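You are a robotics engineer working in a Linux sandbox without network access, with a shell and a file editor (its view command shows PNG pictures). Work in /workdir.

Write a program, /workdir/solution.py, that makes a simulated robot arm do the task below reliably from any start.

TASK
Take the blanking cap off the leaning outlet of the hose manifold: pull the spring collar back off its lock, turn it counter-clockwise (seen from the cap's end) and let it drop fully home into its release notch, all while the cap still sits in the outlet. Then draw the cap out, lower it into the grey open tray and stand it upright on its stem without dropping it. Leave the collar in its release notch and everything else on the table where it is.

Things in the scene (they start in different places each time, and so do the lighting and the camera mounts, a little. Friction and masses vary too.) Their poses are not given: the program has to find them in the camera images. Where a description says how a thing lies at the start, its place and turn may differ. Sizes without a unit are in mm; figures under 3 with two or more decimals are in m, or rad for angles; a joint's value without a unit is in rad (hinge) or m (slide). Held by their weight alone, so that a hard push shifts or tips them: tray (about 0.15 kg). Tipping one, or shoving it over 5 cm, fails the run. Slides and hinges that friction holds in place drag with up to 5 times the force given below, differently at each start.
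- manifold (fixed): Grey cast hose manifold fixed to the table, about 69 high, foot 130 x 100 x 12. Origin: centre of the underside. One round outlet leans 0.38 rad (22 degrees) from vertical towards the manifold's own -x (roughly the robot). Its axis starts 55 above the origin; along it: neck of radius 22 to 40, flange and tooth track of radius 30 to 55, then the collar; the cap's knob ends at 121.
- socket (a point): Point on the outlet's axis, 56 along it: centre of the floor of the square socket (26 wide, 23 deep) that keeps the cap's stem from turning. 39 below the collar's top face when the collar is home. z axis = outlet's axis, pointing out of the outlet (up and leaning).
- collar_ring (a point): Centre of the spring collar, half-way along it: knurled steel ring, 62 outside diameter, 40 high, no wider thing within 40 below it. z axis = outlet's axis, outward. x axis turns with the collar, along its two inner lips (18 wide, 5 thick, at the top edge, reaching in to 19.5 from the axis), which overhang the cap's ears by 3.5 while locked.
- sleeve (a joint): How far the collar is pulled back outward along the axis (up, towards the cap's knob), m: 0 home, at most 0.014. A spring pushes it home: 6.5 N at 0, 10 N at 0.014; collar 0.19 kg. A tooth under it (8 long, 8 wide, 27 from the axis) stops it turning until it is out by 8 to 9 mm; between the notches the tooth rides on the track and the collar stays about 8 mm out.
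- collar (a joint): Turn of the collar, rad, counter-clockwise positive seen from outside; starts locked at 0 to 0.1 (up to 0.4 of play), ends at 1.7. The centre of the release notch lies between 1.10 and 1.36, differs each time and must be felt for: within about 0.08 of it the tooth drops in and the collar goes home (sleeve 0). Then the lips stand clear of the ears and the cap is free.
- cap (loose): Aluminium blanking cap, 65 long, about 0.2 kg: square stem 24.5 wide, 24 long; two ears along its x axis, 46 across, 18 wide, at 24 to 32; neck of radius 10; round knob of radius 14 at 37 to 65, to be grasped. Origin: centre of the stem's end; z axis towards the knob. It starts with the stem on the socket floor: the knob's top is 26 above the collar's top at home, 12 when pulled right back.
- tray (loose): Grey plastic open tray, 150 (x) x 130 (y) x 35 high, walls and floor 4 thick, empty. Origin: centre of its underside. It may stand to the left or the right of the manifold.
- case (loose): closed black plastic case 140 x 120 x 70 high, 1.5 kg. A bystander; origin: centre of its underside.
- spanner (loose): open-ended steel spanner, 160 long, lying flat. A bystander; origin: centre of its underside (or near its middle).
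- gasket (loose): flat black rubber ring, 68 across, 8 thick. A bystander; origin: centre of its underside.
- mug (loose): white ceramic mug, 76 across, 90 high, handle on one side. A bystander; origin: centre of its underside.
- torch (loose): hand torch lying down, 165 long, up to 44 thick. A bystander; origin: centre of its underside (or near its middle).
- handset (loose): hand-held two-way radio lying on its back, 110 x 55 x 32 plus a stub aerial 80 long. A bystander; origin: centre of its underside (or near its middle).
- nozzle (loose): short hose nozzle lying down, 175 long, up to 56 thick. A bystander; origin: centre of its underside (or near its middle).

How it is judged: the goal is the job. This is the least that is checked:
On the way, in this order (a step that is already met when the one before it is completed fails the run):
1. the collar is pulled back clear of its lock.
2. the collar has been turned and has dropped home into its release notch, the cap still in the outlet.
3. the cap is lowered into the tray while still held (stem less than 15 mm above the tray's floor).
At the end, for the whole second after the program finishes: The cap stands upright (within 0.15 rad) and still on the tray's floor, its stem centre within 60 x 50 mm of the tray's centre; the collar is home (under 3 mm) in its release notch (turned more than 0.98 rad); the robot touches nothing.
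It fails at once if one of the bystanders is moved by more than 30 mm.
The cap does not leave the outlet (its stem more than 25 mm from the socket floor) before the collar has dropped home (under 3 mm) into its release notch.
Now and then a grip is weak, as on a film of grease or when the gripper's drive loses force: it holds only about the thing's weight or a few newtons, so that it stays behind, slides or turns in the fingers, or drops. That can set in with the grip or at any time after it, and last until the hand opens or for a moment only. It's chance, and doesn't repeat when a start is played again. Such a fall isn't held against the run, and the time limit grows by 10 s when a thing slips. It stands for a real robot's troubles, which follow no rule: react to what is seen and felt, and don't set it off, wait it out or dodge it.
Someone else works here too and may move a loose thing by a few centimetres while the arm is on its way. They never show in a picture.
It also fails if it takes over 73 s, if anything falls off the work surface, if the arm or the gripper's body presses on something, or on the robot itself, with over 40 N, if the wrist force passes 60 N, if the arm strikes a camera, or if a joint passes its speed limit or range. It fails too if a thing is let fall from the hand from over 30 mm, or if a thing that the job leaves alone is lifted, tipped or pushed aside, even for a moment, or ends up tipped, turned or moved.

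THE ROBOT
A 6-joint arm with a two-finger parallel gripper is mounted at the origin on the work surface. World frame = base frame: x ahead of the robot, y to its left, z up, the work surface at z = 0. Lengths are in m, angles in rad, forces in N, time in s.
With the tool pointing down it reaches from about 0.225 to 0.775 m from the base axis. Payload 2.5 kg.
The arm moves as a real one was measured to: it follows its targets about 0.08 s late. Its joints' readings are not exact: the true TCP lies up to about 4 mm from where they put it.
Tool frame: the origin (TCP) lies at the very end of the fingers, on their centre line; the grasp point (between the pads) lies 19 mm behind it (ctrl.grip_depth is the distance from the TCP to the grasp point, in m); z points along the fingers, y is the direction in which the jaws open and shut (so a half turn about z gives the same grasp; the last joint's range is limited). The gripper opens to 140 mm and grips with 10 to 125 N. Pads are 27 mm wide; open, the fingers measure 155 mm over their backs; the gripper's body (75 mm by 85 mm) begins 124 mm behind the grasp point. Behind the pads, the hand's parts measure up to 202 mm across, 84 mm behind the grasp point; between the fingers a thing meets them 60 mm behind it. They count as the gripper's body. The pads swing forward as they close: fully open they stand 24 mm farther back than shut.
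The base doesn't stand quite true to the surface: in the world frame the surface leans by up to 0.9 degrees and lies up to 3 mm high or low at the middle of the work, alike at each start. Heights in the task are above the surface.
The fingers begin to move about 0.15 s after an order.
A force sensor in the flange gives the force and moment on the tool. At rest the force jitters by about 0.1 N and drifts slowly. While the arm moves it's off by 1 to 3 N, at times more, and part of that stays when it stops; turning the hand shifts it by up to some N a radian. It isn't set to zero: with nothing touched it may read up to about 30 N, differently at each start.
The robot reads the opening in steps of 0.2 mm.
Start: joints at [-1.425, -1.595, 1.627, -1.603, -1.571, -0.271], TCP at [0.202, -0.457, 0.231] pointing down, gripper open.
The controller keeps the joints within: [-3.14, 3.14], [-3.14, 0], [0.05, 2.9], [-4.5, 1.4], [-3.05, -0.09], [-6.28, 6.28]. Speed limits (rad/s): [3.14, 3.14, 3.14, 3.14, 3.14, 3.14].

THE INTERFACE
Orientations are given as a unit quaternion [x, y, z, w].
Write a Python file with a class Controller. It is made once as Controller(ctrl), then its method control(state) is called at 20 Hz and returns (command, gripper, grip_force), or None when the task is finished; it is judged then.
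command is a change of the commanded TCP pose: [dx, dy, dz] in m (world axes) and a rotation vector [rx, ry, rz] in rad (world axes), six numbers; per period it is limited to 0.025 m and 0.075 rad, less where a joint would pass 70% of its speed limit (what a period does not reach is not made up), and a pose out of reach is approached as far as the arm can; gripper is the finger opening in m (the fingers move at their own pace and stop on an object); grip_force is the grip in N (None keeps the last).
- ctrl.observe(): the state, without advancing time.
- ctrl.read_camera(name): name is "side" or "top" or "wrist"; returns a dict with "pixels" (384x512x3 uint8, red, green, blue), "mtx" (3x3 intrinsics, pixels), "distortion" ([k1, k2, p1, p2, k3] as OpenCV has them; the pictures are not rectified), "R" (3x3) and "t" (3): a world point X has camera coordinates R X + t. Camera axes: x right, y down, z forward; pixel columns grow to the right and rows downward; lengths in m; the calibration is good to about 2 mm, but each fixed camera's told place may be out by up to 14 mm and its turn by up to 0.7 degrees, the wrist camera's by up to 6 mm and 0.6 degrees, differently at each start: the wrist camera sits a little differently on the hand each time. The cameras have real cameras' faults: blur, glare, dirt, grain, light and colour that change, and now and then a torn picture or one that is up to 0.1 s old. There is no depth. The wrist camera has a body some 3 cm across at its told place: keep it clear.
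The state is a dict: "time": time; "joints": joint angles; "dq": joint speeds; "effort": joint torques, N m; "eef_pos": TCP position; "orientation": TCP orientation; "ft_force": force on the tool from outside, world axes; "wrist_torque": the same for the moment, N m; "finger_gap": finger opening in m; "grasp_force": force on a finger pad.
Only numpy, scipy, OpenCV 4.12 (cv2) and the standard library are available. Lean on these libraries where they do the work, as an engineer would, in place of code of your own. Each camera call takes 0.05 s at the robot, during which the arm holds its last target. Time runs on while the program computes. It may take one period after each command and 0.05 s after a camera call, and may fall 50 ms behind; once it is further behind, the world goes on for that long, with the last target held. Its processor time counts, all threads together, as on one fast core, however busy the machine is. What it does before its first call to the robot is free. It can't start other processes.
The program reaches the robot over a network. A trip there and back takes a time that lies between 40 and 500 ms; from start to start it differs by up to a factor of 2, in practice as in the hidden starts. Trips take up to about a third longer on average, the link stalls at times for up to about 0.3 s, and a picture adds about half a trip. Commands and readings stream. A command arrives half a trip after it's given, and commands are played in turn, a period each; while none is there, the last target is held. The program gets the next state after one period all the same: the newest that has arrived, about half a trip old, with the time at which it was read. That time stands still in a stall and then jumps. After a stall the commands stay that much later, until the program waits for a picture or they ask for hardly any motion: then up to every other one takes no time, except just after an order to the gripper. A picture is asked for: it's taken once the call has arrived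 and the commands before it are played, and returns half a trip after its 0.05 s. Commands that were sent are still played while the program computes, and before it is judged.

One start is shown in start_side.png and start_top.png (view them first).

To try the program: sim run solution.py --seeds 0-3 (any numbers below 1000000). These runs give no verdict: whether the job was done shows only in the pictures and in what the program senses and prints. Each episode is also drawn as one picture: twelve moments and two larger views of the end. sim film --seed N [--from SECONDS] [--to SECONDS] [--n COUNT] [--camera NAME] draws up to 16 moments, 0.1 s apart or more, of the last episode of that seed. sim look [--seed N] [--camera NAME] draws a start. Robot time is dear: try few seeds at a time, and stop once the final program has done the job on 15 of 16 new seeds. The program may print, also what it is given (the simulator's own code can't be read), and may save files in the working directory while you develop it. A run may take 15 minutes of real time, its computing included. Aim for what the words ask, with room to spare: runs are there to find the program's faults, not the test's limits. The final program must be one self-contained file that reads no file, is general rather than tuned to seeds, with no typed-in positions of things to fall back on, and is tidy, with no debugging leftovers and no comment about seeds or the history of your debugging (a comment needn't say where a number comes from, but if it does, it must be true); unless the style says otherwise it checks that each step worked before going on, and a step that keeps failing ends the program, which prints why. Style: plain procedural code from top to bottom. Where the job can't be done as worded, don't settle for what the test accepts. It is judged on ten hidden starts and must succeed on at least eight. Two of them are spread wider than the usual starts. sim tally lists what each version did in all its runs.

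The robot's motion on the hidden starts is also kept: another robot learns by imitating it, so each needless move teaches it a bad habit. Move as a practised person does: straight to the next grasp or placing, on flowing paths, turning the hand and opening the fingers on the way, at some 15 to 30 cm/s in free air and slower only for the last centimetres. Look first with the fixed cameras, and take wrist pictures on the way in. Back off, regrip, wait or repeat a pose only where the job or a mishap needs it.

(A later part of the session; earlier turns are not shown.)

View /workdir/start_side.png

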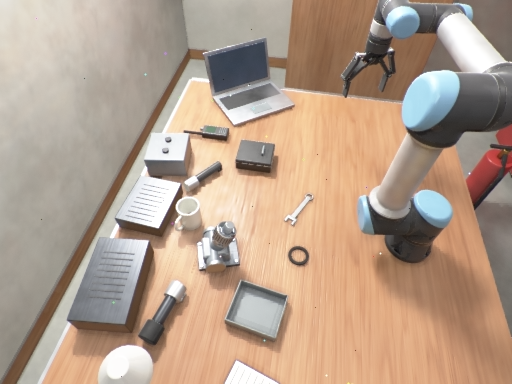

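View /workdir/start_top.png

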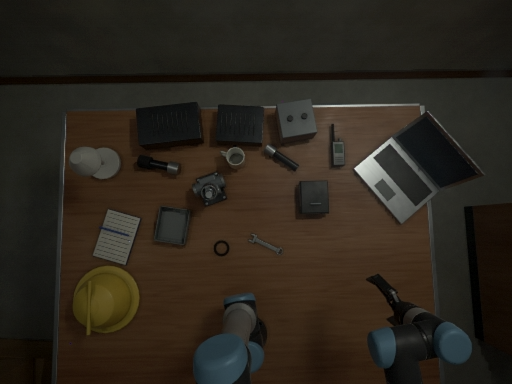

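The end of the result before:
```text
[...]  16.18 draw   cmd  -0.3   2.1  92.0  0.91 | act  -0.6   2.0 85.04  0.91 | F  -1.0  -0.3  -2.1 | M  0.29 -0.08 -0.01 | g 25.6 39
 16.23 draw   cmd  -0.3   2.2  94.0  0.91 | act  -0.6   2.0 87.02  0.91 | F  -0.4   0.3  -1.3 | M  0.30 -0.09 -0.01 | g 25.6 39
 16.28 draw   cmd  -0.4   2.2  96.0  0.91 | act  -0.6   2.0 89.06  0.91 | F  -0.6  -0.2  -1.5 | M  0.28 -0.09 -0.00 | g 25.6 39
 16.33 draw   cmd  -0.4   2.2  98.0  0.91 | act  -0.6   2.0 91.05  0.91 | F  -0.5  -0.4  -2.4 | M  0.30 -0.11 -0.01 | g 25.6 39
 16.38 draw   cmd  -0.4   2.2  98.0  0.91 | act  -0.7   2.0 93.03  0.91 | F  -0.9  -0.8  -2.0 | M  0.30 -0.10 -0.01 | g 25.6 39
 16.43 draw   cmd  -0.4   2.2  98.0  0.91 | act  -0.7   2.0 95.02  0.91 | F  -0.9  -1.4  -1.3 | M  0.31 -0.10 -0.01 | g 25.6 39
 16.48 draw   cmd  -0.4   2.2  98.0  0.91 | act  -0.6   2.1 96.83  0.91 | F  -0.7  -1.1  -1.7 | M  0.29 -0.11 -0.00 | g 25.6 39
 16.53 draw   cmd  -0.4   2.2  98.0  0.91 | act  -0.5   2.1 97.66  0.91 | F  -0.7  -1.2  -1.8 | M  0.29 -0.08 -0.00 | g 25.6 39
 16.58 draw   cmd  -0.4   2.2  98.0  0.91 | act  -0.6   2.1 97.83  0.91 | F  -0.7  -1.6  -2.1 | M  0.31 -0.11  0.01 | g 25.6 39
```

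```bash
cd /workdir; python3 -c "
import cv2,numpy as np,pickle
l,p=pickle.load(open('data/id.pkl','rb'))
ims=[cv2.resize(c['pixels'][80:330,140:420,::-1],None,fx=2.2,fy=2.2,interpolation=cv2.INTER_CUBIC) for s,c in p]
cv2.imwrite('dev/m.png',np.vstack([np.hstack(ims[k:k+3]) for k in (0,3)]))
"
```

View /workdir/dev/m.png

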